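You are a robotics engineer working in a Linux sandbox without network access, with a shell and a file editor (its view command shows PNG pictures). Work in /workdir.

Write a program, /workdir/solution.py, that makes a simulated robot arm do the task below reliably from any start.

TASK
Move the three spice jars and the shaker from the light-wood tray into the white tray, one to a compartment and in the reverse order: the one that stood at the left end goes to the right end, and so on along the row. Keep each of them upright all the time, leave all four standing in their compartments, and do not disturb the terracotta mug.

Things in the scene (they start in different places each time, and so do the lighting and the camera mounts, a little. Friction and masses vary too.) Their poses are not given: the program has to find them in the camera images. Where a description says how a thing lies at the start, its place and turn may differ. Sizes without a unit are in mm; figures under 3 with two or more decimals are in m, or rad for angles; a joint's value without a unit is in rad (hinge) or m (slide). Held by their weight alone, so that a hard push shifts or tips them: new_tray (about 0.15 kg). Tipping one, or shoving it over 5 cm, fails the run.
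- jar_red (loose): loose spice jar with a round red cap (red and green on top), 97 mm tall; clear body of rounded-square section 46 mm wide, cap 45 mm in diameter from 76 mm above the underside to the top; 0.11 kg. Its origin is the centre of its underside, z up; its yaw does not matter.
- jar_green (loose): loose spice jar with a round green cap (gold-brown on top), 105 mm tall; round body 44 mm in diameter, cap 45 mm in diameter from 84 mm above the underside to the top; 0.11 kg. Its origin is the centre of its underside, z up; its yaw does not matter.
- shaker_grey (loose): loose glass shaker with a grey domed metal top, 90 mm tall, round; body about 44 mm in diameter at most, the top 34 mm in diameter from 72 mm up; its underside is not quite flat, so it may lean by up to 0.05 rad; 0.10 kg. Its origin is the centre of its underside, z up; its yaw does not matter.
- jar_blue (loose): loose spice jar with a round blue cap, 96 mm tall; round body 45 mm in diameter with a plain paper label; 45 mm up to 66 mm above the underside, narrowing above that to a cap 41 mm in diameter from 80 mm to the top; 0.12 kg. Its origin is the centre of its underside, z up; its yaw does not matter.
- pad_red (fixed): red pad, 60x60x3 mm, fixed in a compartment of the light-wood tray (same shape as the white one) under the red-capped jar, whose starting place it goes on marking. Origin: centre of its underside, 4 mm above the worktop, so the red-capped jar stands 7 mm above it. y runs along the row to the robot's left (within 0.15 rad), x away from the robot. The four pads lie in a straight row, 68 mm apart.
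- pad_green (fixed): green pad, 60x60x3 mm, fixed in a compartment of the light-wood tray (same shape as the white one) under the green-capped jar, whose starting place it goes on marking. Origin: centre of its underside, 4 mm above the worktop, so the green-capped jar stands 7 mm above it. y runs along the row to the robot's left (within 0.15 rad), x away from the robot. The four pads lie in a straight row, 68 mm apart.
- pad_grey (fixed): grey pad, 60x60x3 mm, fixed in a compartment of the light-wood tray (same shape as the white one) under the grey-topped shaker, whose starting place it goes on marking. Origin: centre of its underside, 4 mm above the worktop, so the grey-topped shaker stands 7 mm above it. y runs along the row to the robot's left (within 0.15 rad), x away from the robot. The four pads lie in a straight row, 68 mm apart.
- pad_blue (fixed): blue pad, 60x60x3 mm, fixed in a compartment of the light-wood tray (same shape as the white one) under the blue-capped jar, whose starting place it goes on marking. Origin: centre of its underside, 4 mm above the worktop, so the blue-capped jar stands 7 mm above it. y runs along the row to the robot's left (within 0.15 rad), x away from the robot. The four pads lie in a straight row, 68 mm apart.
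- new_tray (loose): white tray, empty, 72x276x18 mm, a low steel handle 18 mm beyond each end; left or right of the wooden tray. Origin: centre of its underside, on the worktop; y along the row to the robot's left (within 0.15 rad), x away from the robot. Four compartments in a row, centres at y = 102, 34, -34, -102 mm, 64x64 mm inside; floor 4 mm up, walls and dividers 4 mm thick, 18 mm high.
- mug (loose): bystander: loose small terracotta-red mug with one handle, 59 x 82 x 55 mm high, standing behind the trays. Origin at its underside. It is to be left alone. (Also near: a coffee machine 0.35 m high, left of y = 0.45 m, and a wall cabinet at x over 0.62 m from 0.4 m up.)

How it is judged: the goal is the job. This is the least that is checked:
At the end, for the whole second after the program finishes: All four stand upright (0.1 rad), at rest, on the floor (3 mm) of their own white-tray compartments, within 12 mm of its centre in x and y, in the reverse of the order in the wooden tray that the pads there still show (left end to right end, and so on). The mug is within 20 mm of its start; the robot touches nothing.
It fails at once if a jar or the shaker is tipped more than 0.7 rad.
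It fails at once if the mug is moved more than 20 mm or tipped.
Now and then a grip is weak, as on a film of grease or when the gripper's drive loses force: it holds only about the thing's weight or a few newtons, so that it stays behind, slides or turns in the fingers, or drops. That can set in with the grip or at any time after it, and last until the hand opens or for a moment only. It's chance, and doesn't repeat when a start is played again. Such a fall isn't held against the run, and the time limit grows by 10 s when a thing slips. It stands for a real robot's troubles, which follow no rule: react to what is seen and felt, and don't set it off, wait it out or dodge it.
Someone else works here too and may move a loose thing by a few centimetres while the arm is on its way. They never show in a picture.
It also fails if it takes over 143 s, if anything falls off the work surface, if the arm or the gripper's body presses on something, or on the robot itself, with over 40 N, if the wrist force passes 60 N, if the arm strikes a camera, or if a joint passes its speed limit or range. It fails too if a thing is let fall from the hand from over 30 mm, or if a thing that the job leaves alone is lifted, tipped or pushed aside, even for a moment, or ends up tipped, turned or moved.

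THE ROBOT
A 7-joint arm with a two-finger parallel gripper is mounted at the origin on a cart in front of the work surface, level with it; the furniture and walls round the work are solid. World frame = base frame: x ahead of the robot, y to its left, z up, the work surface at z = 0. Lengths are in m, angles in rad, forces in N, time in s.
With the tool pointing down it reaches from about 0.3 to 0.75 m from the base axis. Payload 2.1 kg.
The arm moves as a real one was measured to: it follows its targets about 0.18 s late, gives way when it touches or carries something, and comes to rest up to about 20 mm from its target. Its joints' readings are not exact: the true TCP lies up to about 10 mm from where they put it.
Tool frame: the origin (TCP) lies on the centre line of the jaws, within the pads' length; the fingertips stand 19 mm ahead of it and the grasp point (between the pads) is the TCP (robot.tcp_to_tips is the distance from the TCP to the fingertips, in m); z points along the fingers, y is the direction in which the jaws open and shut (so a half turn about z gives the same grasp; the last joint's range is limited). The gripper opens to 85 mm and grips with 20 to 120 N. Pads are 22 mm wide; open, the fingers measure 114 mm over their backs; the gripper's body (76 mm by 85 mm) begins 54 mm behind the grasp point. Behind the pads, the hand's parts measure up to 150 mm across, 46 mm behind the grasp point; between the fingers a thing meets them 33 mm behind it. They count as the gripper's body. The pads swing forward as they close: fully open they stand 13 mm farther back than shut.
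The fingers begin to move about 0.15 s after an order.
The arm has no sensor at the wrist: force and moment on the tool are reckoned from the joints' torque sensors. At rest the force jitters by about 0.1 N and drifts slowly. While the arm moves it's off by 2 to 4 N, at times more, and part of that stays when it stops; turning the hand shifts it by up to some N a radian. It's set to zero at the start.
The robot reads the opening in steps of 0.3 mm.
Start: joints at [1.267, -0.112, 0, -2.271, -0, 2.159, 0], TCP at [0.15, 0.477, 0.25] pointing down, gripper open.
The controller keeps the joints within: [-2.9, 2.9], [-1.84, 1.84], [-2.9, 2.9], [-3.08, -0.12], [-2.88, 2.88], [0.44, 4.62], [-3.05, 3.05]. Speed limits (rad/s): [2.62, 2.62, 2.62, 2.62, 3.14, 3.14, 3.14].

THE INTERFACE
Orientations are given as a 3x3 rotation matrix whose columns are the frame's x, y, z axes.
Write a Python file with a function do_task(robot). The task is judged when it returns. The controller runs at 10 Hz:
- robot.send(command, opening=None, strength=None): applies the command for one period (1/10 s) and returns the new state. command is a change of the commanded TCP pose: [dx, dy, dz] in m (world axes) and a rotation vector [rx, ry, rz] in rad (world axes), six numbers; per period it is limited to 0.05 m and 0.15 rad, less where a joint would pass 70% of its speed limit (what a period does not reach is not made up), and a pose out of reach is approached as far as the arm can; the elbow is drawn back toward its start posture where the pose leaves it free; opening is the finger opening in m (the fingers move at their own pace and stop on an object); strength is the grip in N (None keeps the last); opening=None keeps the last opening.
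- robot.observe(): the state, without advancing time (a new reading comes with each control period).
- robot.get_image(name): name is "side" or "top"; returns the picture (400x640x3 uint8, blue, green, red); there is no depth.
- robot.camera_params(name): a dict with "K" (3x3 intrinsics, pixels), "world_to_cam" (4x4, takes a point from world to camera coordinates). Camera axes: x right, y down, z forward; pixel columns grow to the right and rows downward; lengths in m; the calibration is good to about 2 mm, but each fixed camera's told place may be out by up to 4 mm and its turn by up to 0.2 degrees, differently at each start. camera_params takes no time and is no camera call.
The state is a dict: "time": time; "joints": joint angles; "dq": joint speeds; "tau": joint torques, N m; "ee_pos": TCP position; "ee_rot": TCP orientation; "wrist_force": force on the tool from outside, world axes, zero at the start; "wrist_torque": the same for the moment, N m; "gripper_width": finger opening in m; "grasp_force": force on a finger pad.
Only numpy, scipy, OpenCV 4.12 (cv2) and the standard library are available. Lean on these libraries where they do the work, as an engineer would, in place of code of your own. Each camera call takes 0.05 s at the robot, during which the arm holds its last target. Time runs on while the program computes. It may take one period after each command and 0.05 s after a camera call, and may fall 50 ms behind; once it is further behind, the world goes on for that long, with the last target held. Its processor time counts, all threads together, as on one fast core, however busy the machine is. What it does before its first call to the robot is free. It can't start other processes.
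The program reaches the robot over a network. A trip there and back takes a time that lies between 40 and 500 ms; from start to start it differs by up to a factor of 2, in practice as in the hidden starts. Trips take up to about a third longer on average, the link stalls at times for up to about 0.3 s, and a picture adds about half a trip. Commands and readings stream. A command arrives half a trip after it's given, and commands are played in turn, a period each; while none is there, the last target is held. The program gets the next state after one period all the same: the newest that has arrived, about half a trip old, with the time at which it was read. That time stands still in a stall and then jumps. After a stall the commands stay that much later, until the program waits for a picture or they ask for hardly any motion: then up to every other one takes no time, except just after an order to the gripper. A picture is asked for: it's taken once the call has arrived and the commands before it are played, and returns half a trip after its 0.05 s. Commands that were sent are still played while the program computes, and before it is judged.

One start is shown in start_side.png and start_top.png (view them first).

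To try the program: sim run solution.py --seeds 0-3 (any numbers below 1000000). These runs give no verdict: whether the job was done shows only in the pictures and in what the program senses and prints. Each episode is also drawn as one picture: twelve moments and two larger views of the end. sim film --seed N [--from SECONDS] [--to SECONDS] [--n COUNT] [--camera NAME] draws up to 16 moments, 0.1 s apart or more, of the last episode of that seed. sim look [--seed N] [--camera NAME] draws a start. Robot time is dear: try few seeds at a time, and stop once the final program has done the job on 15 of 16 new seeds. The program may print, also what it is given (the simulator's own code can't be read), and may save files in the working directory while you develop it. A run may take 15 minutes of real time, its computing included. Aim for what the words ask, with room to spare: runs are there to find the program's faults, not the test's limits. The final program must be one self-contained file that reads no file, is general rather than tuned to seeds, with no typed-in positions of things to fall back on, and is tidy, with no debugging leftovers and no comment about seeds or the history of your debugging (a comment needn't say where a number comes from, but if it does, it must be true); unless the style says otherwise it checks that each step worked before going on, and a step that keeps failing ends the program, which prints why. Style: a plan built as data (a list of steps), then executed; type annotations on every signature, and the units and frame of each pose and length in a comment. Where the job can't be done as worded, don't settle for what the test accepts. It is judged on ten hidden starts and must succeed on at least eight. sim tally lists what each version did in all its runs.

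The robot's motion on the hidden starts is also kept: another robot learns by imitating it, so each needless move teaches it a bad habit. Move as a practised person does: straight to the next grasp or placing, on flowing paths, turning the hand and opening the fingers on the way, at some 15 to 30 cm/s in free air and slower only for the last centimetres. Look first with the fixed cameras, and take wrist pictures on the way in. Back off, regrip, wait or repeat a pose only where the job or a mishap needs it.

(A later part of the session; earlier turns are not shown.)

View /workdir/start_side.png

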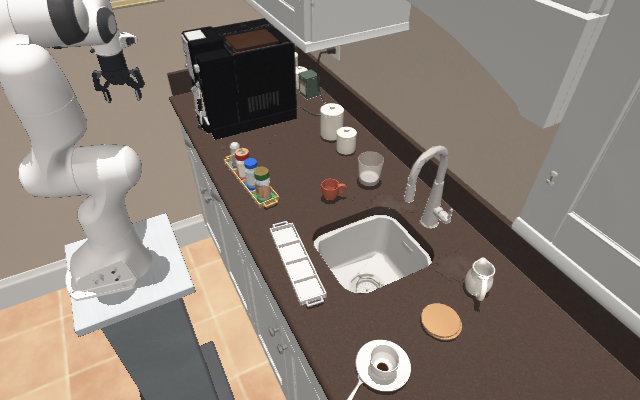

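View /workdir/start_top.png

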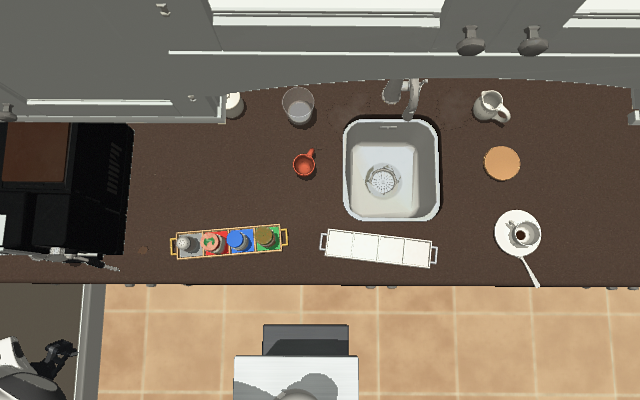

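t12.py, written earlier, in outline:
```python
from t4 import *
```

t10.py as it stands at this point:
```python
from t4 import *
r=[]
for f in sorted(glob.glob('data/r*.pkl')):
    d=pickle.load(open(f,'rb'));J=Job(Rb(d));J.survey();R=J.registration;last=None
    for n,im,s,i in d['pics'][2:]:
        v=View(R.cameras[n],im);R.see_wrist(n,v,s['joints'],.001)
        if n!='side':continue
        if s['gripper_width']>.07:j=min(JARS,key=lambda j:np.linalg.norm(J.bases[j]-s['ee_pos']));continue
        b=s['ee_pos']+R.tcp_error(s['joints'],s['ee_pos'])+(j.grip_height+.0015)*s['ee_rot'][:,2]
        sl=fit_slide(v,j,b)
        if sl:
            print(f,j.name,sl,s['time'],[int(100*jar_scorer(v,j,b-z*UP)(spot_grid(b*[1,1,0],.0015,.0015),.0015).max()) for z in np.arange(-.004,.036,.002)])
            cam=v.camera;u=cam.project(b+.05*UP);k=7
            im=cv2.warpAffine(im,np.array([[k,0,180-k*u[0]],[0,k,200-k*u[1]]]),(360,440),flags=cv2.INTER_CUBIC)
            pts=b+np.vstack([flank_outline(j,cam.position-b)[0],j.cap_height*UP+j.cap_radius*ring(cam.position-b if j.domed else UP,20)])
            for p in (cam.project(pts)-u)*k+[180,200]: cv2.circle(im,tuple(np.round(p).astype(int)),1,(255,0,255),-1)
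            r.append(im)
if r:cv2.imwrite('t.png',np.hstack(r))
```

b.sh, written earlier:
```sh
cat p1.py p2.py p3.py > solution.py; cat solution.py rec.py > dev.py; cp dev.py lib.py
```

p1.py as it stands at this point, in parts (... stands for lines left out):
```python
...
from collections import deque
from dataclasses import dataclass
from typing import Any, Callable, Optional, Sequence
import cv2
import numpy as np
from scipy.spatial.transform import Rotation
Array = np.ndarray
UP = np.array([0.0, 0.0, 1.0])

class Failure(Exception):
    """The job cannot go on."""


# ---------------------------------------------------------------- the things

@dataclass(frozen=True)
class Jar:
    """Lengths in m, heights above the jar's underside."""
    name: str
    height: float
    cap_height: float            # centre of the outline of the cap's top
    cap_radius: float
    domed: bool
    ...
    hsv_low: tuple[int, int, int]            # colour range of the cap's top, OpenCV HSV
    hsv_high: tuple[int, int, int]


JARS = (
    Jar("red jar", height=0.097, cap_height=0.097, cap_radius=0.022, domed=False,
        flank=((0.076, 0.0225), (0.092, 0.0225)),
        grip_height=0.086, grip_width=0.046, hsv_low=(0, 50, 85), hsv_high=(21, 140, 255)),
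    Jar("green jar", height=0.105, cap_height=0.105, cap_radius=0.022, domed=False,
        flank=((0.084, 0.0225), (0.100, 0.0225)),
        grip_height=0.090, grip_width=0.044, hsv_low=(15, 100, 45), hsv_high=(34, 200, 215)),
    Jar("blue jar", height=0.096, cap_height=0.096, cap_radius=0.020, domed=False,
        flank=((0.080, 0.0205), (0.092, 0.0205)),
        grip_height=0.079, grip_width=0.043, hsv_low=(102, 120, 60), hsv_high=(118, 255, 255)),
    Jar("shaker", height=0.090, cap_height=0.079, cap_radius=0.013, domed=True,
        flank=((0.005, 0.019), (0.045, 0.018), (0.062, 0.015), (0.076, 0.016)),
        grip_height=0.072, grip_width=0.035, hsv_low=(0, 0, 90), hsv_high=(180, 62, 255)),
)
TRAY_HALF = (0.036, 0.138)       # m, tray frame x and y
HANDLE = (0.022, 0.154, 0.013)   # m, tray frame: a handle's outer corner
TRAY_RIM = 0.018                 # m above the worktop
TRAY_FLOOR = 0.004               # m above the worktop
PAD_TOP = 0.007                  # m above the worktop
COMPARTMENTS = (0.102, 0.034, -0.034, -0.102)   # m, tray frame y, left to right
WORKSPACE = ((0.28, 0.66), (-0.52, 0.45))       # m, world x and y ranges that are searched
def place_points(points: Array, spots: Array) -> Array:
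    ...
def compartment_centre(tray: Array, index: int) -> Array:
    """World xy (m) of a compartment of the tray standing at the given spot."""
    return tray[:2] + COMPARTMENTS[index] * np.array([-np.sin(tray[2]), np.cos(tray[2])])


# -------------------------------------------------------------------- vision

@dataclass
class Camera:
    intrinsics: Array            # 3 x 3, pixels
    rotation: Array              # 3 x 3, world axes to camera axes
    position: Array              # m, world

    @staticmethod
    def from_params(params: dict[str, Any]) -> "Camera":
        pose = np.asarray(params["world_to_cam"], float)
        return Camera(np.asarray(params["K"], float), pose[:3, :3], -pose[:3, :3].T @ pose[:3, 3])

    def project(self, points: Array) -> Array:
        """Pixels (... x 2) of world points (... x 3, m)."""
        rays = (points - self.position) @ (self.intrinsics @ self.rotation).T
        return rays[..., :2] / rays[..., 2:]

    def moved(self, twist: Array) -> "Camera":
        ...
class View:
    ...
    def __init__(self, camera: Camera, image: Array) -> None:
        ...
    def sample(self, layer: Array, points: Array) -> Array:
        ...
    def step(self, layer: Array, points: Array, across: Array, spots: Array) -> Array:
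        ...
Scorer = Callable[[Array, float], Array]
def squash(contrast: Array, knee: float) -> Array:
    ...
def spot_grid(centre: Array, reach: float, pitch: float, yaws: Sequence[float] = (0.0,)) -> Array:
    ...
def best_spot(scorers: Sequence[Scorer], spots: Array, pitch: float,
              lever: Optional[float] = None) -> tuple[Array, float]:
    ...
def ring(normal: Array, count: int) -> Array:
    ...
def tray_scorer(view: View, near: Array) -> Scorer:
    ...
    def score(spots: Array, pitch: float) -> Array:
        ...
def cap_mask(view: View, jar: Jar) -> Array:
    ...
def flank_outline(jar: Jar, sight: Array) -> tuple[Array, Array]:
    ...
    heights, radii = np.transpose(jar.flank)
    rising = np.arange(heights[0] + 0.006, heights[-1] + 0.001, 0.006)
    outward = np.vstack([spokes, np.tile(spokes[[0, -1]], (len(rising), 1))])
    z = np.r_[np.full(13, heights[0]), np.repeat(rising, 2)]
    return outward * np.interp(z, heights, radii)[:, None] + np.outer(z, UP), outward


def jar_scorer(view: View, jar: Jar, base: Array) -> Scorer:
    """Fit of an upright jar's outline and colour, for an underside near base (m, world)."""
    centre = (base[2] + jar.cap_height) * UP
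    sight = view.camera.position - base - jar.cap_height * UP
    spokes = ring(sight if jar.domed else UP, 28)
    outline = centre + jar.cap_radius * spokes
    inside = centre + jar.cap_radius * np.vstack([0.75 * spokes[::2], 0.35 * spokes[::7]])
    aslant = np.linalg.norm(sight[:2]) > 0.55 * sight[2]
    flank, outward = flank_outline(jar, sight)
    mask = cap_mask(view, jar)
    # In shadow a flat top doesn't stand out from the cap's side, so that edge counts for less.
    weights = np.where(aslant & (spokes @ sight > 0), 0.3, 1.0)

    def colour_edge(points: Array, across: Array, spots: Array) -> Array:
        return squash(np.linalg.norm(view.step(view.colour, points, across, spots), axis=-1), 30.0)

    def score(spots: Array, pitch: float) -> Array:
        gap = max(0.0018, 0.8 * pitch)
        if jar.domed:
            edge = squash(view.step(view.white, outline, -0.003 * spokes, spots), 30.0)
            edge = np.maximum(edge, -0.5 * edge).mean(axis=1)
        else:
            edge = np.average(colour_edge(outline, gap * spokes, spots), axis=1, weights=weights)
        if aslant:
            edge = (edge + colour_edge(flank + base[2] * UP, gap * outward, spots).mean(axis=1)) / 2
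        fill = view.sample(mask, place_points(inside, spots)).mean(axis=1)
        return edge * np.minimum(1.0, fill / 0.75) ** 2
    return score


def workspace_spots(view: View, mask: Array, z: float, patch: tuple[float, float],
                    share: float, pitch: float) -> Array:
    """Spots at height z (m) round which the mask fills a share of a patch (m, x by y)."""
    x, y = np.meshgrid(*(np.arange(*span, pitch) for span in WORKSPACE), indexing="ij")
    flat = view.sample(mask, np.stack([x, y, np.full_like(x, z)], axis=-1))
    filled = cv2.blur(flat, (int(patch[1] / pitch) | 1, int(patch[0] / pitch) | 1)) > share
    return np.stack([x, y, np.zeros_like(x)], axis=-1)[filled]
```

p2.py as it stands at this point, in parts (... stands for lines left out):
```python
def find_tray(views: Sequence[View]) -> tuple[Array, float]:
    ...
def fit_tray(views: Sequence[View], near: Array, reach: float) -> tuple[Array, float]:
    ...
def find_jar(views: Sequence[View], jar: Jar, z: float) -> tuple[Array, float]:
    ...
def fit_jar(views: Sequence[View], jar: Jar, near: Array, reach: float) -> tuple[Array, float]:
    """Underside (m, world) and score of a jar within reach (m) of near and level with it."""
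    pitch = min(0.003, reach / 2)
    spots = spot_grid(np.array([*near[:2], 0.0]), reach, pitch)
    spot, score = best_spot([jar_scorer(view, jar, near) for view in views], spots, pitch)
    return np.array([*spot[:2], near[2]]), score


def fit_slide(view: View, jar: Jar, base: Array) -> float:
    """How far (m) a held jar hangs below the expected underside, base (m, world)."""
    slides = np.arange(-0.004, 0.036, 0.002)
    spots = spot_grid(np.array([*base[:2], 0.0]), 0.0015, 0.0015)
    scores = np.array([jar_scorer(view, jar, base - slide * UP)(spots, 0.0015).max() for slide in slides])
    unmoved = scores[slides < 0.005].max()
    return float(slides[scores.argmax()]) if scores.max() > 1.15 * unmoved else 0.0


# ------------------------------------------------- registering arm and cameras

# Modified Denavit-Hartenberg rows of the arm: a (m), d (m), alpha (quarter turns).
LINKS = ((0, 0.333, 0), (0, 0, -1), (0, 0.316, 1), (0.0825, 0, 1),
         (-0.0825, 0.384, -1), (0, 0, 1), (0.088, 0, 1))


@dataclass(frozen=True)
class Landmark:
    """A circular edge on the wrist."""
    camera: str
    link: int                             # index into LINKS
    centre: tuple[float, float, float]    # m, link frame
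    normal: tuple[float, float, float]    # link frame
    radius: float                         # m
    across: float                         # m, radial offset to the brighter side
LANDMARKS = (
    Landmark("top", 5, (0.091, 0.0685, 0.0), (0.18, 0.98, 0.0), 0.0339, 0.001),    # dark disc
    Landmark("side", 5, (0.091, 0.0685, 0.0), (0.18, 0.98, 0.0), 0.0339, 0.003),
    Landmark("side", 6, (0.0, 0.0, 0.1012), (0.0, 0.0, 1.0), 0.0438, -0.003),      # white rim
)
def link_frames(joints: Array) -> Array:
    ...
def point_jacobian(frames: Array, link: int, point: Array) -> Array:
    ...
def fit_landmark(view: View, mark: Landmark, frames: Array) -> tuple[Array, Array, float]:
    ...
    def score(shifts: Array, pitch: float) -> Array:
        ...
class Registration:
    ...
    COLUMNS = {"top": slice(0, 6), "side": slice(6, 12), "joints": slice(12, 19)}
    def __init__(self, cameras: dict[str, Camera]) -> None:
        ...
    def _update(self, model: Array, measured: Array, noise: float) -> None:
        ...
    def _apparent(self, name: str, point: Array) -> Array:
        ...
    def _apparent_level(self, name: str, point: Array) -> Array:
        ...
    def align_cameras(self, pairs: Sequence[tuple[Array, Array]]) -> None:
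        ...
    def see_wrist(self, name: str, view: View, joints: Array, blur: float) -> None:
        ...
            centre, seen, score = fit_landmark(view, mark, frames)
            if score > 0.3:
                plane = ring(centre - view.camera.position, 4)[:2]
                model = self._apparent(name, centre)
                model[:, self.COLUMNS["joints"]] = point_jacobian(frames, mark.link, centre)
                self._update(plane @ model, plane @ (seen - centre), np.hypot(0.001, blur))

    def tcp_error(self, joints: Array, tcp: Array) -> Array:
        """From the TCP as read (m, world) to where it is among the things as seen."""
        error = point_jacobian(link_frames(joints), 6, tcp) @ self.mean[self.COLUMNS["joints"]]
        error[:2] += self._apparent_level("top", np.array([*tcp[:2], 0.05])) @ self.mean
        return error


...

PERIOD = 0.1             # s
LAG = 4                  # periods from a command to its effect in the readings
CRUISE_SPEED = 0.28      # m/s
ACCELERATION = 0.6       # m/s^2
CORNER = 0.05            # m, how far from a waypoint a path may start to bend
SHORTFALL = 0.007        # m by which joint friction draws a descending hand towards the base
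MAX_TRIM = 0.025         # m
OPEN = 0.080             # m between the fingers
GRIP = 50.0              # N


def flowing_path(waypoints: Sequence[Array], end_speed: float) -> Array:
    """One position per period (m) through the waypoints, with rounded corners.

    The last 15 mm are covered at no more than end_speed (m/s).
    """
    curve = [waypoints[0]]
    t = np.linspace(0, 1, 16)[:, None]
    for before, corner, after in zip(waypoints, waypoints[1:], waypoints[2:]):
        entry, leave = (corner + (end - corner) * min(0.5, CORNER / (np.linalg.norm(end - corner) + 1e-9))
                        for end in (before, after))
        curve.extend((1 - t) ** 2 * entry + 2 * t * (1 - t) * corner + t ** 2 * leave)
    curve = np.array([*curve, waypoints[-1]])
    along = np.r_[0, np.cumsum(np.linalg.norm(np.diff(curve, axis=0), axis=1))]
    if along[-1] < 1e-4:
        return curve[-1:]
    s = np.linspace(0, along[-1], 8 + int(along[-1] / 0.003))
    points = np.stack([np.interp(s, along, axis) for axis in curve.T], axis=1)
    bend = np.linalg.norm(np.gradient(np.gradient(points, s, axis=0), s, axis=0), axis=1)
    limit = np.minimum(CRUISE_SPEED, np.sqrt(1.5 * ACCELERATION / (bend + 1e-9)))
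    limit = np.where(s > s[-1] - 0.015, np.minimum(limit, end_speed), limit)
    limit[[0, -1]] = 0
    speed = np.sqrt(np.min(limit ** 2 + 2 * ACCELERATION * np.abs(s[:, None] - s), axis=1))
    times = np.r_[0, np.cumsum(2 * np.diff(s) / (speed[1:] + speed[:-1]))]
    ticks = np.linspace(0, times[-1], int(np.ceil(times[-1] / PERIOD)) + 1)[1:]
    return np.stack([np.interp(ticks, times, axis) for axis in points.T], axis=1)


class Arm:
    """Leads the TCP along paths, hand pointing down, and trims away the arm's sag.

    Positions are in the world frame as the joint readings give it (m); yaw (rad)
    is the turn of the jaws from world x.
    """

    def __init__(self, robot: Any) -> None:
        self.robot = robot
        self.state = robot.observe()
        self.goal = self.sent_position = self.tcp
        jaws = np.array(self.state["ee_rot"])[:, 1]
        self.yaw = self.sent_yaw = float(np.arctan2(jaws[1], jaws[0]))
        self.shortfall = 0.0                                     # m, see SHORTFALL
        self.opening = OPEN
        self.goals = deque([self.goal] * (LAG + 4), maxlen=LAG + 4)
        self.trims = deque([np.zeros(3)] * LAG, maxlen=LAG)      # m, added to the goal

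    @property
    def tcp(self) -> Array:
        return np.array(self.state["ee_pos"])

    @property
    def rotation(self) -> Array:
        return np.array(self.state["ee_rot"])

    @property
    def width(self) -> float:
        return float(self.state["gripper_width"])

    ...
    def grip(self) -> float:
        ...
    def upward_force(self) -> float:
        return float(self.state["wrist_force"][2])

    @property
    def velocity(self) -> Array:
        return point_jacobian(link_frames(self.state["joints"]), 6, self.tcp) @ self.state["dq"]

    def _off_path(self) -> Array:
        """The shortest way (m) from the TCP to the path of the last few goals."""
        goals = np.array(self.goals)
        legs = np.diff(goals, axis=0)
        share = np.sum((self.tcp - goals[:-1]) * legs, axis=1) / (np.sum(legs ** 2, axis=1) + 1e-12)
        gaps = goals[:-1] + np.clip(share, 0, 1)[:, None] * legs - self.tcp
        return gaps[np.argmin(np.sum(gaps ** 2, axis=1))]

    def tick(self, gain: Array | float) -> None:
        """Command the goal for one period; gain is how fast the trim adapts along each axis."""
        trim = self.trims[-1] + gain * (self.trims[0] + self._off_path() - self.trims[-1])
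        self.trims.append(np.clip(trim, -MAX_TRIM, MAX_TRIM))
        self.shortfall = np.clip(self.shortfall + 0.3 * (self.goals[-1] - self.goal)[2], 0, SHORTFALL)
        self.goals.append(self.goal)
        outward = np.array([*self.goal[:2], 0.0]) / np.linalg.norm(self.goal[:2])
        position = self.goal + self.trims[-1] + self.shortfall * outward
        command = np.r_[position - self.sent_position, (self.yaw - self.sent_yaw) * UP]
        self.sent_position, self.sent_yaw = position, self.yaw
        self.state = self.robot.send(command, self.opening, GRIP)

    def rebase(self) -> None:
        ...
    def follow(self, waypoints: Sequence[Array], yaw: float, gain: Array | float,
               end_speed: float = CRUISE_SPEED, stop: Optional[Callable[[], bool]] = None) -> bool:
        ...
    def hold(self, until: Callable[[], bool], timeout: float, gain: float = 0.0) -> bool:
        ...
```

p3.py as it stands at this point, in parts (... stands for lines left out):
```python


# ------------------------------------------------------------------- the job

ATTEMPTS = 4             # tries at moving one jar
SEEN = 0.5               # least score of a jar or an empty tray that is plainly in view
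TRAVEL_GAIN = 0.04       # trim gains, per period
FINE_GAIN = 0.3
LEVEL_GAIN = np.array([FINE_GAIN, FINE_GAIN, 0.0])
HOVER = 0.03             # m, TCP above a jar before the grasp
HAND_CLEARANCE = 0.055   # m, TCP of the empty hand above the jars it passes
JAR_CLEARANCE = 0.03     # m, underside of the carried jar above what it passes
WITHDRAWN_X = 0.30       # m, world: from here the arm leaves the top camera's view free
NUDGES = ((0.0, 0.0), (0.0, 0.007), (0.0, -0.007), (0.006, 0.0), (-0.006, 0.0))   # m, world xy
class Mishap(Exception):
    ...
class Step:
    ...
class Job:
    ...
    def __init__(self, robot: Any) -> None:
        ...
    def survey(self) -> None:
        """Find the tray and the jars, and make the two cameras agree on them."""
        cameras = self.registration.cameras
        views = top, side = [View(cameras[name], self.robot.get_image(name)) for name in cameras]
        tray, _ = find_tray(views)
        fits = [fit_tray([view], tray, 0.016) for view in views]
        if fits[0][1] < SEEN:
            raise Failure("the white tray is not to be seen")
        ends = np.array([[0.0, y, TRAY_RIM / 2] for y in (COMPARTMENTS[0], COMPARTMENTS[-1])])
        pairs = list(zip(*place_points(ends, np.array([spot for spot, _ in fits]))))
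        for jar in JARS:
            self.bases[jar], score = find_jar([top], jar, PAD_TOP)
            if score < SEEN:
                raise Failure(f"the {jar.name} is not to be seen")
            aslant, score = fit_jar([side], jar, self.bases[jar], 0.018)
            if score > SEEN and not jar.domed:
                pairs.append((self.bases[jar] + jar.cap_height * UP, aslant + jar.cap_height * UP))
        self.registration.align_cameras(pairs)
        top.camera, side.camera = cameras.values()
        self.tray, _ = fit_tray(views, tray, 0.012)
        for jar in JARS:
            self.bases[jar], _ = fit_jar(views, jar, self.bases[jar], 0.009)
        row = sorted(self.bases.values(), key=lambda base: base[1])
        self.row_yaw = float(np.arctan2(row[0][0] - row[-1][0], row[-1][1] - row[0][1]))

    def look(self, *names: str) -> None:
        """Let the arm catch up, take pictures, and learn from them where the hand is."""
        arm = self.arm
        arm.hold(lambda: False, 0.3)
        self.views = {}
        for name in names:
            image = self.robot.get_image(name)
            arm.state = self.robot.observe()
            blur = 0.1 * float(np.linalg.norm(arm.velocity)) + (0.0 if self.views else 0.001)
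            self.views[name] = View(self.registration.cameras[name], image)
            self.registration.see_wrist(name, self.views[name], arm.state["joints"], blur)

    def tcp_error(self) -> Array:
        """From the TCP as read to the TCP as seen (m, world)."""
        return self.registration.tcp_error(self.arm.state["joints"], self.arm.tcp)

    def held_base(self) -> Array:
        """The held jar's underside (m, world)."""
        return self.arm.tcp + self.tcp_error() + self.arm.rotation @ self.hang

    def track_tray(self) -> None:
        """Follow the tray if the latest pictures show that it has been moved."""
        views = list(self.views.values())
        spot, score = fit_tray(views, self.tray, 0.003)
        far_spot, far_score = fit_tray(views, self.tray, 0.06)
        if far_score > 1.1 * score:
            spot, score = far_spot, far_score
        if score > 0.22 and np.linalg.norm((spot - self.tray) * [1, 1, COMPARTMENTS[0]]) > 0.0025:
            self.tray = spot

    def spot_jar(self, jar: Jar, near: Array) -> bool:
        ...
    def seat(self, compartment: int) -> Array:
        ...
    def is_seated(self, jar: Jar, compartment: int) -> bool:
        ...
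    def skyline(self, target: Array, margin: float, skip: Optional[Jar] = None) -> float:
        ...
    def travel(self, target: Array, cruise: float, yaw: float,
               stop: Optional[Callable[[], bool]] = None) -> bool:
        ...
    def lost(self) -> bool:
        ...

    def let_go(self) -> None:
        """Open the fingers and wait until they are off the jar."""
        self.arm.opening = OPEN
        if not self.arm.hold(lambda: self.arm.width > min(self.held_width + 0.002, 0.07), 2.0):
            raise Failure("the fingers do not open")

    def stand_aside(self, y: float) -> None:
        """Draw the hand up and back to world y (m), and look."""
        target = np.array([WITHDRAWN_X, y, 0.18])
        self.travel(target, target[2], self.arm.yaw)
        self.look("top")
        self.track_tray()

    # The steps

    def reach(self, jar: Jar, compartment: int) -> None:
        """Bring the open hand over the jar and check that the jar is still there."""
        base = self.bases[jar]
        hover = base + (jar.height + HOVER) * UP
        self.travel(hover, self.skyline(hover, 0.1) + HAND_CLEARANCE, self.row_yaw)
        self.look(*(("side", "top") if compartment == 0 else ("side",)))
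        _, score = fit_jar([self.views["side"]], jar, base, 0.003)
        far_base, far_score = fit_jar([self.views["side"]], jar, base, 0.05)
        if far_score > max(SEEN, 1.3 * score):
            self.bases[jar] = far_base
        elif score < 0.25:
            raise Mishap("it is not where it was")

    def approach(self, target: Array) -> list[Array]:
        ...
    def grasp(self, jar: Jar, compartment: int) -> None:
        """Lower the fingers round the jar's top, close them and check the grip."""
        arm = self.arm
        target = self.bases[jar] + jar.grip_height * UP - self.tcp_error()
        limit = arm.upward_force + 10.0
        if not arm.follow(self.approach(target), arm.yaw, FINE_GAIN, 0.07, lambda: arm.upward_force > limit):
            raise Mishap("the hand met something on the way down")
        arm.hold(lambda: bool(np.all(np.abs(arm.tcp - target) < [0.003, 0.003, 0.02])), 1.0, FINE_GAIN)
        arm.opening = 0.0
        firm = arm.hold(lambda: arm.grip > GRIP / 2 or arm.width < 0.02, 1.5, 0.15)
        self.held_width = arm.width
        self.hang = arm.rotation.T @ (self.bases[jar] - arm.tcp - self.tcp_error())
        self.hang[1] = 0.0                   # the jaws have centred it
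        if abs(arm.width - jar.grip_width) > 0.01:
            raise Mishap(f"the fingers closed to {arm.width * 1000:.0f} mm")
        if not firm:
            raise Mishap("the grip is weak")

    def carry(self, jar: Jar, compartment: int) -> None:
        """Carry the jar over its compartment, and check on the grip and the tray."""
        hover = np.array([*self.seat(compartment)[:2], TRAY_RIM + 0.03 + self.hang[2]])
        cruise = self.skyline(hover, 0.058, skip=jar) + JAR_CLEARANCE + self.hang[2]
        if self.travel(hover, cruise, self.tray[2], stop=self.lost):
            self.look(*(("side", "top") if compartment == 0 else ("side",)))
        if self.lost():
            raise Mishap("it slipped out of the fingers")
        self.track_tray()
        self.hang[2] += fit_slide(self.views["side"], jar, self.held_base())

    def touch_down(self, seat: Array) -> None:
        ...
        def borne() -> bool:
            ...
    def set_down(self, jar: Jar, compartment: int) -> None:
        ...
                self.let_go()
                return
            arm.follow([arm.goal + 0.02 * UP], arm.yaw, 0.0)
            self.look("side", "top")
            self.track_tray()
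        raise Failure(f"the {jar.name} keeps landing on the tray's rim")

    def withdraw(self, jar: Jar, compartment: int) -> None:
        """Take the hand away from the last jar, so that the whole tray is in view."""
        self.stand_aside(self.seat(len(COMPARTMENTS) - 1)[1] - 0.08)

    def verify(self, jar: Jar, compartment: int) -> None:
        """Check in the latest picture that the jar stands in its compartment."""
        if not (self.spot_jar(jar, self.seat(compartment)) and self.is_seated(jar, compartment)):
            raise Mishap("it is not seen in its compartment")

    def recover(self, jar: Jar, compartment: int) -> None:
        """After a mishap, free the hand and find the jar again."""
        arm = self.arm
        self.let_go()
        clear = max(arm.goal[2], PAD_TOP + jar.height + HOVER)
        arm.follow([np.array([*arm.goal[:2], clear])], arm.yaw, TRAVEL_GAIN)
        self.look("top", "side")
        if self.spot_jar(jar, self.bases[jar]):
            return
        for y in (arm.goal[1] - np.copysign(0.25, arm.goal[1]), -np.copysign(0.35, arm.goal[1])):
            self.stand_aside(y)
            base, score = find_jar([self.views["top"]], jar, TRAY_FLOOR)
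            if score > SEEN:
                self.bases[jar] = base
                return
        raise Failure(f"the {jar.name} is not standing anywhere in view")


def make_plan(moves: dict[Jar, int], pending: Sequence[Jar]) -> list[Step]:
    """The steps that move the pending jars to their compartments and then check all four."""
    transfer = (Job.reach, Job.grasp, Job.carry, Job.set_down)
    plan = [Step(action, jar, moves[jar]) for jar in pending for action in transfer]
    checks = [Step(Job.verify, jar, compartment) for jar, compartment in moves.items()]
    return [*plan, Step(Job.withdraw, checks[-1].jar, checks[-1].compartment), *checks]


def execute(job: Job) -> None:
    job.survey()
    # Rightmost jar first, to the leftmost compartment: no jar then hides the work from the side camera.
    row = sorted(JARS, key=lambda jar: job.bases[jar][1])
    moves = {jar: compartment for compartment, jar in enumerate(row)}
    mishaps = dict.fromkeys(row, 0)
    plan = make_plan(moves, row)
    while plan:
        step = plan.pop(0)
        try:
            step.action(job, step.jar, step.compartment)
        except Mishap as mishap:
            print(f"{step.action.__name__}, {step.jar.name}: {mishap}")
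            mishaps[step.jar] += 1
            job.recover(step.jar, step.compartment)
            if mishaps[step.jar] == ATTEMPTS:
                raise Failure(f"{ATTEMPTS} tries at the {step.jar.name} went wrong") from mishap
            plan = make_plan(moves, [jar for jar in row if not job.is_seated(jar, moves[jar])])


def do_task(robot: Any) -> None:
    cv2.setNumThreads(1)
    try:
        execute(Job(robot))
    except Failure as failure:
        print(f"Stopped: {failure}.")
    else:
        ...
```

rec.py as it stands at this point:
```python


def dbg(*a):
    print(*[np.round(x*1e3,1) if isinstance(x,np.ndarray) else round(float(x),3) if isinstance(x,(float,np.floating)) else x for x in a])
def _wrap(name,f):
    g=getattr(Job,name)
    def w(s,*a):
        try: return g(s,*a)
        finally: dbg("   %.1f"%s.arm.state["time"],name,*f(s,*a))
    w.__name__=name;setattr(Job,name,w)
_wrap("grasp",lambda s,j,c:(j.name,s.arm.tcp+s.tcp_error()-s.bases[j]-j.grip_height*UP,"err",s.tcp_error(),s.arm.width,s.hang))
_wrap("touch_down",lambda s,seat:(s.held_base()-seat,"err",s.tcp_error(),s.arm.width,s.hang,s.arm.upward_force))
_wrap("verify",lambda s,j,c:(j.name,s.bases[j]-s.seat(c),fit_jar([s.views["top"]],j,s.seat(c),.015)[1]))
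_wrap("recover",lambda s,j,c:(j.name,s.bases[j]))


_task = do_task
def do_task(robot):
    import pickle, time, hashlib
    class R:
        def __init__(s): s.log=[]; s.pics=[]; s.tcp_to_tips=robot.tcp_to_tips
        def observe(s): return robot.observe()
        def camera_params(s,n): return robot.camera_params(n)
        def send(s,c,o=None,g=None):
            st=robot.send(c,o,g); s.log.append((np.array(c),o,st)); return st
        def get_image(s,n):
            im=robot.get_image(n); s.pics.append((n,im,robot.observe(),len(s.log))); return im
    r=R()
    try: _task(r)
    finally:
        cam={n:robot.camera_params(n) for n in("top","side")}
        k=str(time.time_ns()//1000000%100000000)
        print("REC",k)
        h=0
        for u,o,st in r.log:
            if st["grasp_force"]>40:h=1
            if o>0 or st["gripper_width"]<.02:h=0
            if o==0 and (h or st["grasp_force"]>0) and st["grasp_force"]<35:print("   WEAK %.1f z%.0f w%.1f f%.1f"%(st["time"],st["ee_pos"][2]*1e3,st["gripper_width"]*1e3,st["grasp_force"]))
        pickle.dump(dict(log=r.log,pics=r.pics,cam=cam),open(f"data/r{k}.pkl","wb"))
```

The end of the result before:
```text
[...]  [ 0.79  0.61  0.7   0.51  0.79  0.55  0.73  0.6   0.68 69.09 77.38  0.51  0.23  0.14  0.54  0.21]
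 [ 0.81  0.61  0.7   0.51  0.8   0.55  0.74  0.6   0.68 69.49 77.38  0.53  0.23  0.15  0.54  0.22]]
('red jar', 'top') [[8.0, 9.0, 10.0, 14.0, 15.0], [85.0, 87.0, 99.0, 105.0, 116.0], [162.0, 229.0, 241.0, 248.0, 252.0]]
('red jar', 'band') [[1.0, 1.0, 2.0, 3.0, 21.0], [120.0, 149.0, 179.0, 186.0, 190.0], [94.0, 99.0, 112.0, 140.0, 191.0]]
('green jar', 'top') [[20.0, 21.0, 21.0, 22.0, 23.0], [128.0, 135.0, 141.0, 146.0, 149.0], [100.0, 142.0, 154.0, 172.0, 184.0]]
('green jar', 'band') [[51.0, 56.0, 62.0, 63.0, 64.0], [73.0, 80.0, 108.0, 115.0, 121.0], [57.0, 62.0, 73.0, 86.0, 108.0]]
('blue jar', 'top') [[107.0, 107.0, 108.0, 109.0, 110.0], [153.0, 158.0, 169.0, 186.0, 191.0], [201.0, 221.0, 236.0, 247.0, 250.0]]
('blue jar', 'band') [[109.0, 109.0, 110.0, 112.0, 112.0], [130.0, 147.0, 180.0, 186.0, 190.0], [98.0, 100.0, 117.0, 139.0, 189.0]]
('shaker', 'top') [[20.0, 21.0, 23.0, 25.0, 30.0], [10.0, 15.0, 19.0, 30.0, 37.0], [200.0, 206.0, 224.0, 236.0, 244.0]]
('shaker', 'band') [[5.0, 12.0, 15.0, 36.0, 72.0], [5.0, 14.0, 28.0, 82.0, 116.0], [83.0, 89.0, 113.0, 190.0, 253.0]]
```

```bash
cd /workdir; cat > t13.py <<'E'
from t12 import *
O=[];S={j:[] for j in JARS}
for f,d in starts():
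    J=Job(Rb(d));J.survey();R=J.registration;V=[View(R.cameras[p[0]],p[1]) for p in d['pics'][:2]]
    O.append((min(fit_tray(V[:1],J.tray,.003)[1],*[fit_jar(V[:1],j,J.bases[j],.003)[1] for j in JARS]),f,d['pics'][0][1]))
    for j in JARS:
        b=J.bases[j];sp=workspace_spots(V[0],cap_mask(V[0],j),j.cap_height+PAD_TOP,(1.5*j.cap_radius,)*2,.4,.004)
        far=np.linalg.norm(sp[:,:2]-b[:2],axis=1)>.02;p,s=best_spot([jar_scorer(V[0],j,b)],sp[far],.004)
        S[j].append((s,cv2.resize(cv2.getRectSubPix(d['pics'][0][1],(40,40),tuple(V[0].camera.project(np.r_[p[:2],j.cap_height]))),(192,192))))
O.sort(key=lambda o:o[0]);print([o[:2] for o in O[:4]])
z=[cv2.resize(o[2][170:310,100:500],None,fx=2.4,fy=2.4) for o in O[:4]]
cv2.imwrite('t.png',np.vstack([np.hstack(z[:2]),np.hstack(z[2:])]+[np.hstack([x[1] for x in sorted(S[j],key=lambda x:-x[0])[:10]]) for j in JARS]))
E
python3 t13.py
```

View /workdir/t.png

```text
[(0.502426266670227, 'data/c1799218463449504014.pkl'), (0.5392469167709351, 'data/r18279252.pkl'), (0.5473812834492752, 'data/c1799218459179517138.pkl'), (0.5527396553329059, 'data/c1799218458882259836.pkl')]
```

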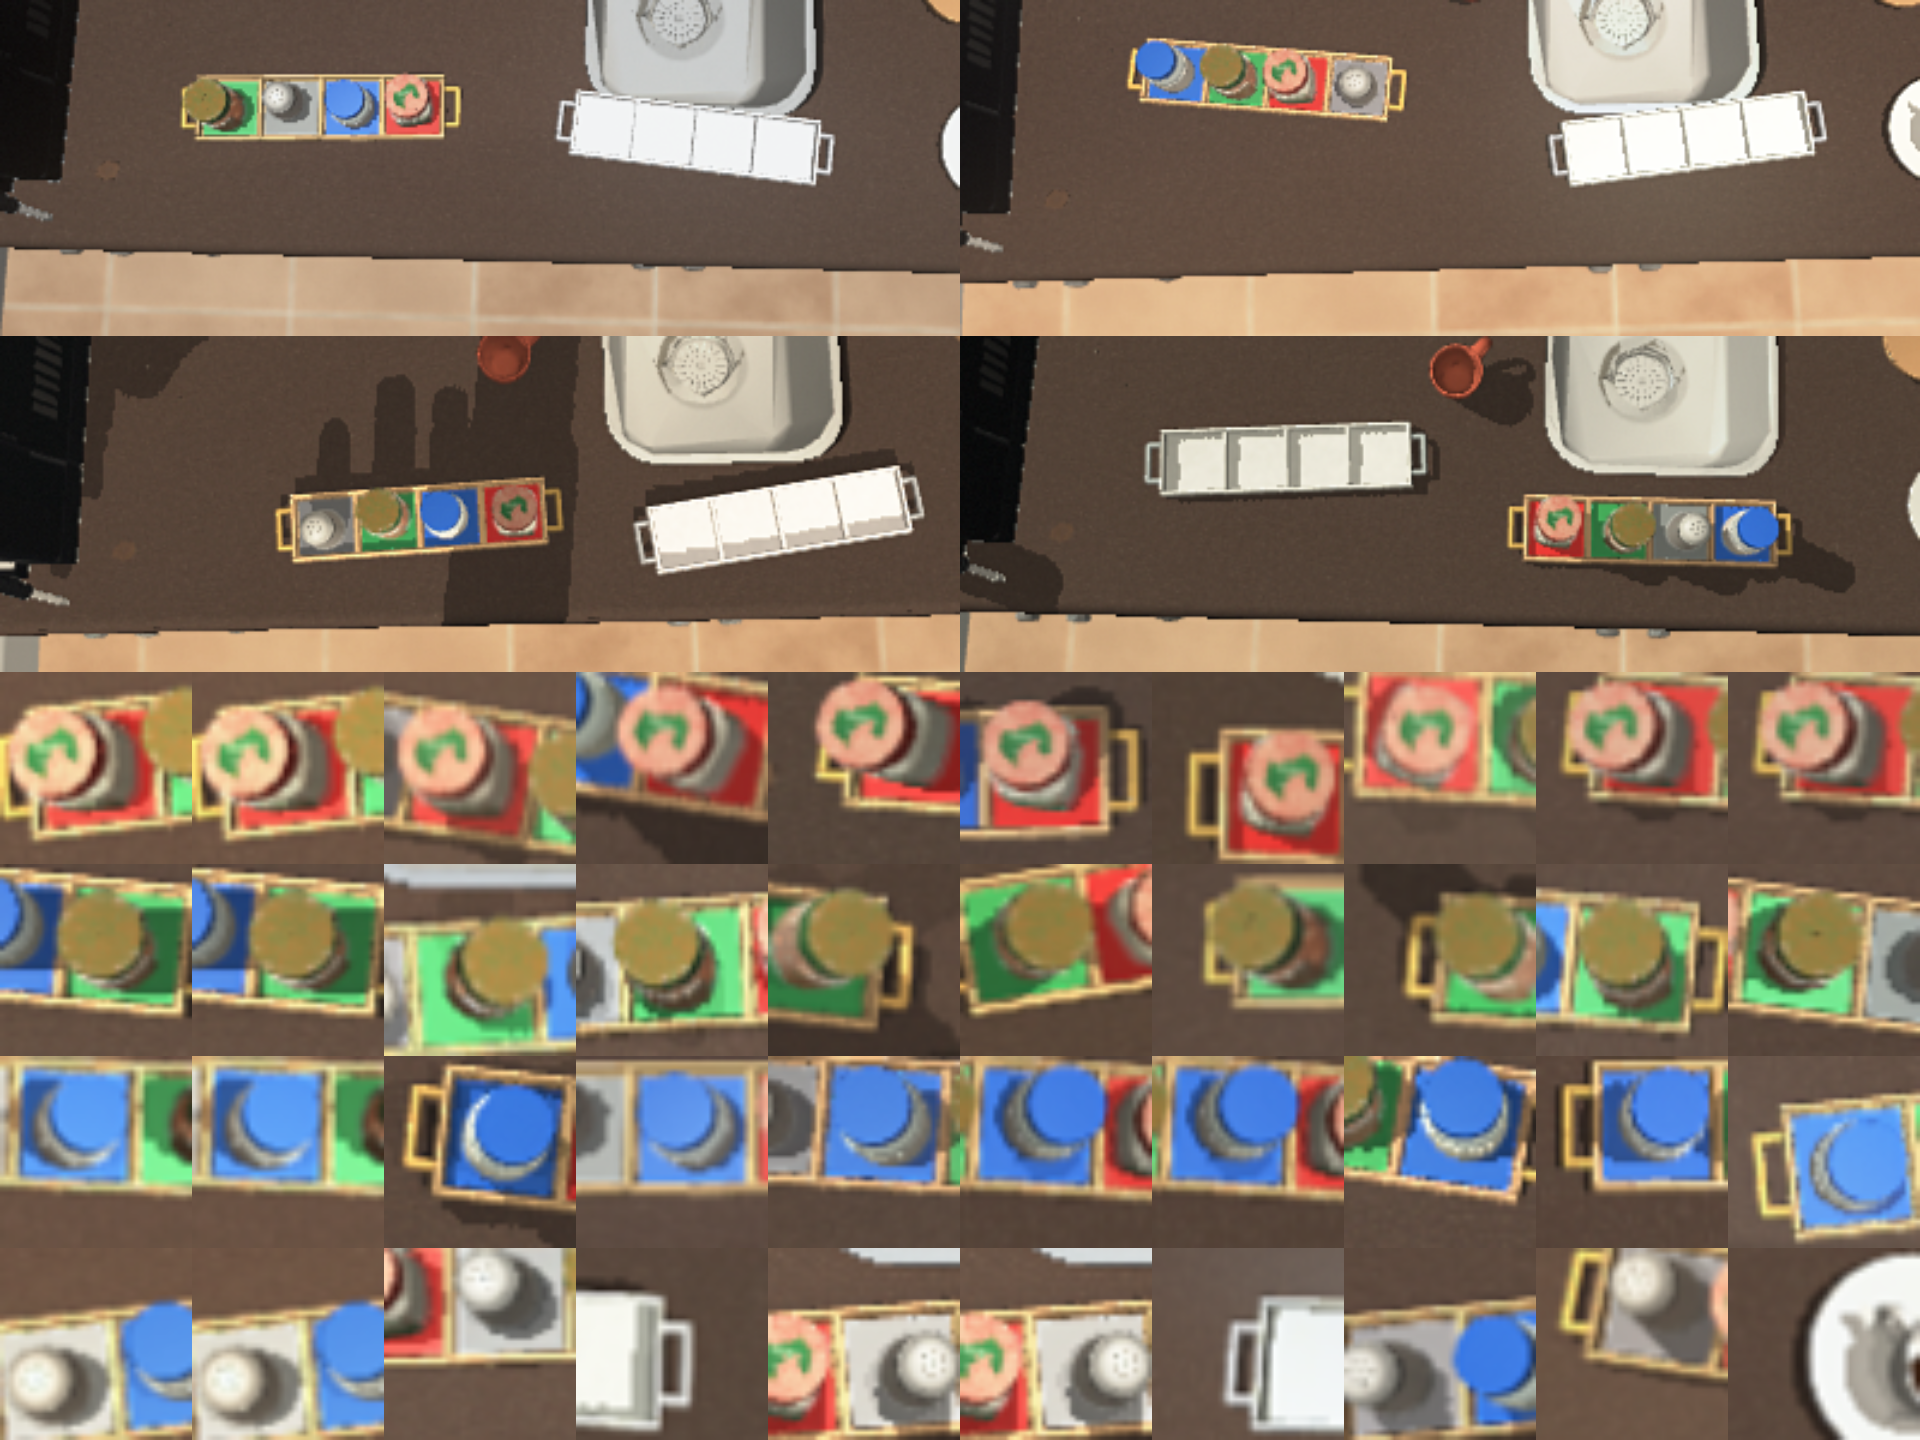

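```bash
cd /workdir; python3 - <<'E'
def rep(s,a,b):
    assert s.count(a)==1,(a,s.count(a));return s.replace(a,b)
def cut(s,a,b,new):
    i=s.index(a);j=s.index(b,i);return s[:i]+new+s[j:]
s=open('p1.py').read()
s=rep(s,"(15, 100, 45), hsv_high=(34, 200, 215)","(15, 80, 40), hsv_high=(36, 200, 215)")
s=rep(s,"(102, 120, 60)","(102, 95, 50)")
s=rep(s,"(0, 50, 85), hsv_high=(21, 140, 255)","(0, 50, 80), hsv_high=(20, 135, 255)")
s=cut(s,"def jar_scorer","def workspace_spots",'''def jar_scorer(view: View, jar: Jar, base: Array, in_sight: float = 0.75) -> Scorer:
    """Fit of an upright jar's outline and colour, for an underside near base (m, world).

    in_sight is the share of the cap's top that has to show its colour for a full score.
    """
    centre = (base[2] + jar.cap_height) * UP
    sight = view.camera.position - base - jar.cap_height * UP
    spokes = ring(sight if jar.domed else UP, 28)
    outline = centre + jar.cap_radius * spokes
    inside = centre + jar.cap_radius * np.vstack([0.75 * spokes[::2], 0.35 * spokes[::7]])
    aslant = np.linalg.norm(sight[:2]) > 0.55 * sight[2]
    flank, outward = flank_outline(jar, sight)
    flank += base[2] * UP
    mask = cap_mask(view, jar)
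    # In shadow a flat top doesn't stand out from the cap's side, so that edge counts for less.
    weights = np.where(aslant & (spokes @ sight > 0), 0.3, 1.0)

    def colour_edge(points: Array, across: Array, spots: Array) -> Array:
        return squash(np.linalg.norm(view.step(view.colour, points, across, spots), axis=-1), 30.0)

    def score(spots: Array, pitch: float) -> Array:
        gap = max(0.0018, 0.8 * pitch)
        if jar.domed:            # usually brighter than what is behind it
            edge = squash(view.step(view.white, outline, -0.003 * spokes, spots), 30.0)
            edge = np.maximum(edge, -0.5 * aslant * edge).mean(axis=1)
        else:
            edge = np.average(colour_edge(outline, gap * spokes, spots), axis=1, weights=weights)
        if aslant:
            edge = (edge + colour_edge(flank, gap * outward, spots).mean(axis=1)) / 2
        fill = view.sample(mask, place_points(inside, spots)).mean(axis=1)
        return edge * np.minimum(1.0, fill / in_sight) ** 2
    return score


''')
open('p1.py','w').write(s)

s=open('p2.py').read()
s=cut(s,"def fit_slide","# ------------------------------------------------- reg",'''def fit_slide(view: View, jar: Jar, base: Array) -> float:
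    """How far (m) a held jar plainly hangs below the expected underside, base (m, world)."""
    slides = np.arange(-0.006, 0.032, 0.002)
    spots = spot_grid(np.array([*base[:2], 0.0]), 0.002, 0.002)
    scores = np.array([jar_scorer(view, jar, base - slide * UP, in_sight=0.45)(spots, 0.002).max()
                       for slide in slides])
    unmoved = scores[slides < 0.005].max()
    return float(slides[scores.argmax()]) if scores.max() > max(0.33, 1.15 * unmoved) else 0.0


def free_places(bases: Sequence[Array]) -> list[Array]:
    """Where (m, world) the fourth jar of a row can stand, given the other three."""
    row = sorted(bases, key=lambda base: base[1])
    pitch = COMPARTMENTS[0] - COMPARTMENTS[1]
    gaps = [(a + b) / 2 for a, b in zip(row, row[1:]) if np.linalg.norm(b - a) > 1.5 * pitch]
    step = (row[-1] - row[0]) * pitch / np.linalg.norm(row[-1] - row[0])
    return gaps or [row[0] - step, row[-1] + step]


''')
s=rep(s,'''    @property
    def width(self)''','''    @property
    def joints(self) -> Array:
        """Joint angles (rad), allowing for the play in the first joint."""
        return np.array([self.base_angle, *self.state["joints"][1:]])

    @property
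    def width(self)''')
s=rep(s,'''        self.goal = self.sent_position = self.tcp
''','''        self.base_angle = float(self.state["joints"][0])         # rad, trails its reading
        self.home = self.goal = self.sent_position = self.tcp
''')
s=rep(s,"    def _off_path(",'''    def take_in(self, state: dict[str, Any]) -> None:
        self.state = state
        reading = state["joints"][0]
        self.base_angle = float(np.clip(self.base_angle, reading - BASE_PLAY, reading + BASE_PLAY))

    def _off_path(''')
s=rep(s,"self.state = self.robot.send(command, self.opening, GRIP)","self.take_in(self.robot.send(command, self.opening, GRIP))")
s=rep(s,"MAX_TRIM = ","BASE_PLAY = 0.0018       # rad by which the first link trails its joint's reading\nMAX_TRIM = ")
open('p2.py','w').write(s)

s=open('p3.py').read()
s=rep(s,"ATTEMPTS = 4 ","ATTEMPTS = 6 ")
s=rep(s,"SEEN = 0.5               # least score of a jar or an empty tray that is plainly in view","SEEN = 0.45              # least score of a jar that is plainly in view\nGLIMPSED = 0.22          # least score of a thing that is shaded or partly hidden")
s=rep(s,"TRAVEL_GAIN = 0.04","FIRM = 0.75 * GRIP       # N, least force of a sound grip\nTRAVEL_GAIN = 0.04")
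s=rep(s,'''@dataclass(frozen=True)
class Step''','''class WeakGrip(Mishap):
    """The grip was weak; the jar stands between the open fingers."""


class LeftBehind(Mishap):
    """The fingers came away without the jar."""


@dataclass(frozen=True)
class Step''')
s=rep(s,"if fits[0][1] < SEEN:","if fits[0][1] < GLIMPSED:")
s=cut(s,"        for jar in JARS:\n            self.bases[jar], score = find_jar","        row = sorted(self.bases",'''        capped = [jar for jar in JARS if not jar.domed]
        for jar in capped:
            from_above, _ = find_jar([top], jar, PAD_TOP)
            from_side, score = fit_jar([side], jar, from_above, 0.018)
            if score > SEEN:
                pairs.append((from_above + jar.cap_height * UP, from_side + jar.cap_height * UP))
        self.registration.align_cameras(pairs)
        top.camera, side.camera = cameras.values()
        self.tray, _ = fit_tray(views, tray, 0.012)
        for jar in JARS:
            if jar.domed:
                fits = [fit_jar(views, jar, place, 0.012) for place in free_places(list(self.bases.values()))]
                self.bases[jar], score = max(fits, key=lambda fit: fit[1])
            else:
                self.bases[jar], score = find_jar(views, jar, PAD_TOP)
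            if score < GLIMPSED:
                raise Failure(f"the {jar.name} is not to be seen")
''')
s=rep(s,"arm.state = self.robot.observe()","arm.take_in(self.robot.observe())")
s=rep(s,'self.views[name], arm.state["joints"], blur','self.views[name], arm.joints, blur')
s=rep(s,'self.arm.state["joints"], self.arm.tcp','self.arm.joints, self.arm.tcp')
s=rep(s,"score > 0.22 and","score > GLIMPSED and")
s=rep(s,"elif score < 0.25:","elif score < GLIMPSED:")
s=cut(s,"        firm = arm.hold(","    def withdraw",'''        arm.hold(lambda: arm.grip > 1.0 or arm.width < 0.02, 1.5, FINE_GAIN / 2)
        firm = arm.hold(lambda: arm.grip > FIRM, 0.6)
        self.held_width = arm.width
        self.hang = arm.rotation.T @ (self.bases[jar] - arm.tcp - self.tcp_error())
        self.hang[1] = 0.0                   # the jaws have centred it
        self.slide = 0.0
        if abs(arm.width - jar.grip_width) > 0.01:
            raise Mishap(f"the fingers closed to {arm.width * 1000:.0f} mm")
        if not firm:
            self.let_go()
            raise WeakGrip("the grip does not take hold")

    def put_back(self, jar: Jar) -> None:
        """Break off a lift: stand the jar where it came from, if the fingers still have it."""
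        arm = self.arm
        arm.goal = np.array([*arm.goal[:2], (arm.goal[2] + arm.tcp[2]) / 2])
        if not arm.hold(self.lost, 0.5):
            self.touch_down(self.bases[jar], arm.yaw)
        if self.lost():
            raise LeftBehind("it slipped out of the fingers")
        self.bases[jar] = np.array([*self.held_base()[:2], self.bases[jar][2]])
        self.let_go()
        raise WeakGrip("the grip gave way")

    def carry(self, jar: Jar, compartment: int) -> None:
        """Carry the jar over its compartment, and check on the grip and the tray."""
        arm, start = self.arm, self.arm.goal
        hover = np.array([*self.seat(compartment)[:2], TRAY_RIM + JAR_CLEARANCE + self.hang[2]])
        cruise = self.skyline(hover, 0.058, skip=jar) + JAR_CLEARANCE + self.hang[2]

        def weak_at_lift() -> bool:
            return bool(arm.grip < FIRM and np.linalg.norm((arm.goal - start)[:2]) < 0.012)

        if self.travel(hover, cruise, self.tray[2], stop=lambda: weak_at_lift() or self.lost()):
            self.look(*self.cameras_for(compartment))
        elif weak_at_lift():
            self.put_back(jar)
        if self.lost():
            near_start = np.linalg.norm((arm.tcp - start)[:2]) < 0.04
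            raise (LeftBehind if near_start else Mishap)("it slipped out of the fingers")
        self.track_tray()
        self.track_slide(jar)

    def touch_down(self, seat: Array, yaw: float) -> None:
        """Lower the held jar towards a seat (m, world) until something is felt to bear it."""
        arm = self.arm
        target = seat - arm.rotation @ self.hang - self.tcp_error()
        free = arm.upward_force

        def borne() -> bool:
            left = arm.tcp[2] - target[2]
            stalled = left < 0.003 and arm.velocity[2] > -0.005
            return bool(stalled or left < -0.006 or arm.upward_force > free + 5.0 or self.lost())

        arm.follow(self.approach(target + (self.slide - 0.002) * UP), yaw, LEVEL_GAIN, 0.035, borne)
        while not borne() and arm.goal[2] > target[2] - 0.025:
            arm.goal = arm.goal - 0.0015 * UP
            arm.tick(LEVEL_GAIN / 2)
        arm.goal = np.array([*arm.goal[:2], max(arm.goal[2], arm.tcp[2] - 0.005)])

    def set_down(self, jar: Jar, compartment: int) -> None:
        """Stand the jar in its compartment; let go only once it is down on the floor."""
        arm = self.arm
        on_floor = (TRAY_FLOOR + TRAY_RIM) / 2
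        for nudge in NUDGES:
            self.touch_down(self.seat(compartment) + [*nudge, 0.0], self.tray[2])
            if self.lost():
                raise Mishap("it slipped out of the fingers")
            if self.held_base()[2] > on_floor:
                self.look("side")
                self.track_slide(jar)
            if self.held_base()[2] <= on_floor:
                self.bases[jar] = np.array([*self.held_base()[:2], TRAY_FLOOR])
                self.let_go()
                return
            arm.follow([arm.goal + 0.02 * UP], arm.yaw, 0.0)
            self.look("side", "top")
            self.track_tray()
        raise Failure(f"the {jar.name} keeps landing on the tray's rim")

''')
s=rep(s,'''        self.look(*(("side", "top") if compartment == 0 else ("side",)))''',"        self.look(*self.cameras_for(compartment))")
s=rep(s,"    def tcp_error(",'''    @staticmethod
    def cameras_for(compartment: int) -> tuple[str, ...]:
        """The first transfer registers the arm at both trays; after it one picture will do."""
        return ("side", "top") if compartment == 0 else ("side",)

    def tcp_error(''')
s=rep(s,"self.arm.rotation @ self.hang\n",'''self.arm.rotation @ self.hang - self.slide * UP

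    def track_slide(self, jar: Jar) -> None:
        self.slide = fit_slide(self.views["side"], jar, self.held_base() + self.slide * UP)
''')
s=rep(s,"\n    # Looking","        self.slide = 0.0                     # m that it has slid down since the grasp\n\n    # Looking")
s=cut(s,"    def stand_aside","    # The steps",'''    def stand_aside(self, target: Array, *cameras: str) -> None:
        """Draw the hand up and away to the target (m, world), and look."""
        self.travel(target, min(target[2], self.skyline(target, 0.1) + HAND_CLEARANCE), self.arm.yaw)
        self.look(*cameras)
        self.track_tray()

''')
s=rep(s,"self.stand_aside(self.seat(len(COMPARTMENTS) - 1)[1] - 0.08)",'self.stand_aside(np.array([WITHDRAWN_X, self.seat(compartment)[1] - 0.08, 0.18]), "top")')
s=cut(s,"    def recover","def make_plan",'''    def search(self) -> None:
        """Go back to where both cameras have a free view, and find every jar again."""
        self.let_go()
        self.arm.follow([np.array([*self.arm.goal[:2], self.arm.home[2]]),
                         np.array([WITHDRAWN_X + 0.05, max(0.1, self.arm.goal[1] - 0.05), self.arm.home[2]]),
                         self.arm.home], self.arm.yaw, TRAVEL_GAIN)
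        self.look("top", "side")
        self.track_tray()
        views = list(self.views.values())
        for jar in JARS:
            base, score = fit_jar(views, jar, self.bases[jar], 0.012)
            if score < SEEN:
                base, score = find_jar(views, jar, TRAY_FLOOR)
            if score < SEEN:
                raise Failure(f"the {jar.name} is not standing anywhere in view")
            self.bases[jar] = base


''')
s=cut(s,"            job.recover(","def do_task",'''            if mishaps[step.jar] == ATTEMPTS:
                raise Failure(f"{ATTEMPTS} tries at the {step.jar.name} went wrong") from mishap
            if isinstance(mishap, LeftBehind):
                job.arm.opening = OPEN
            elif not isinstance(mishap, WeakGrip):
                job.search()
            plan = make_plan(moves, [jar for jar in row if not job.is_seated(jar, moves[jar])])
            if isinstance(mishap, WeakGrip):
                plan.pop(0)                  # the hand is at the jar already


''')
open('p3.py','w').write(s)
s=open('rec.py').read()
s=rep(s,'_wrap("recover",lambda s,j,c:(j.name,s.bases[j]))','_wrap("search",lambda s:tuple(s.bases.values()))')
s=rep(s,'lambda s,seat:(s.held_base()-seat,"err",s.tcp_error(),s.arm.width,s.hang,','lambda s,seat,y:(s.held_base()-seat,s.arm.width,s.slide,')
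s=rep(s,'"err",s.tcp_error(),s.arm.width,s.hang))','s.arm.width))')
s=cut(s,"        h=0\n","        pickle.dump",'''        h=0
        for u,o,st in r.log:
            if st["grasp_force"]>40 and h==0:h=1;t0=st["time"]
            if o>0:h=0
            if h==1 and st["grasp_force"]<40:h=2;print("   WEAK at %.1f, %.1f after grip, z%.0f w%.1f f%.1f"%(st["time"],st["time"]-t0,st["ee_pos"][2]*1e3,st["gripper_width"]*1e3,st["grasp_force"]))
''')
open('rec.py','w').write(s)
E
sh b.sh; python3 t10.py; cat > t14.py <<'E'
from t12 import *
O={}
for f,d in starts():
    J=Job(Rb(d));J.survey();R=J.registration
    row=np.array(sorted(J.bases.values(),key=lambda b:b[1]));g=np.linalg.norm(np.diff(row,axis=0),axis=1)*1e3
    if g.min()<58 or g.max()>78:print(f,g)
    for n,im,s,i in d['pics'][2:]:
        j=min(JARS,key=lambda j:np.linalg.norm(J.bases[j]-s['ee_pos']));b=J.bases[j]
        if n!='side' or s['gripper_width']<.07 or np.linalg.norm((b-s['ee_pos'])[:2])>.02:continue
        v=[View(R.cameras[n],im)];p,a=fit_jar(v,j,b,.003);q,c=fit_jar(v,j,b,.05);O.setdefault(j.name,[]).append(a)
        if np.linalg.norm(q-b)>.004:dbg(f,j.name,a,c,q-b)
for k in O:print(k,np.sort(O[k]))
E
python3 t14.py
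```

```text
data/r18351355.pkl shaker 0.008 23.575 [8, 12, 18, 26, 31, 36, 39, 39, 36, 33, 31, 28, 26, 24, 22, 22, 23, 23, 23, 23]
data/r17502306.pkl shaker 0.278 0.438 [-9.4 34.9  0. ]
data/r17507828.pkl shaker 0.346 0.36 [48.8 10.1  0. ]
data/r17533137.pkl green jar 0.603 0.645 [ 7.9 -0.8  0. ]
data/r18215504.pkl shaker 0.366 0.4 [-10.9  42.    0. ]
data/r18230382.pkl shaker 0.337 0.387 [-18.   44.2   0. ]
data/r18233738.pkl shaker 0.374 0.374 [ 1.5 -3.8  0. ]
data/r18303834.pkl shaker 0.466 0.466 [-0.4 -4.5  0. ]
data/r18332009.pkl green jar 0.567 0.567 [-1.5  3.8  0. ]
data/r18351355.pkl shaker 0.335 0.386 [54.4  1.9  0. ]
red jar [0.51 0.52 0.52 0.54 0.54 0.55 0.56 0.59 0.63 0.64 0.65 0.66 0.69]
green jar [0.48 0.48 0.51 0.54 0.54 0.57 0.57 0.58 0.59 0.6  0.61 0.65 0.67 0.69]
shaker [0.28 0.34 0.34 0.35 0.37 0.37 0.45 0.46 0.47 0.48 0.54 0.59]
blue jar [0.47 0.52 0.55 0.6  0.62 0.63 0.64 0.64 0.66 0.67 0.68 0.68]
```

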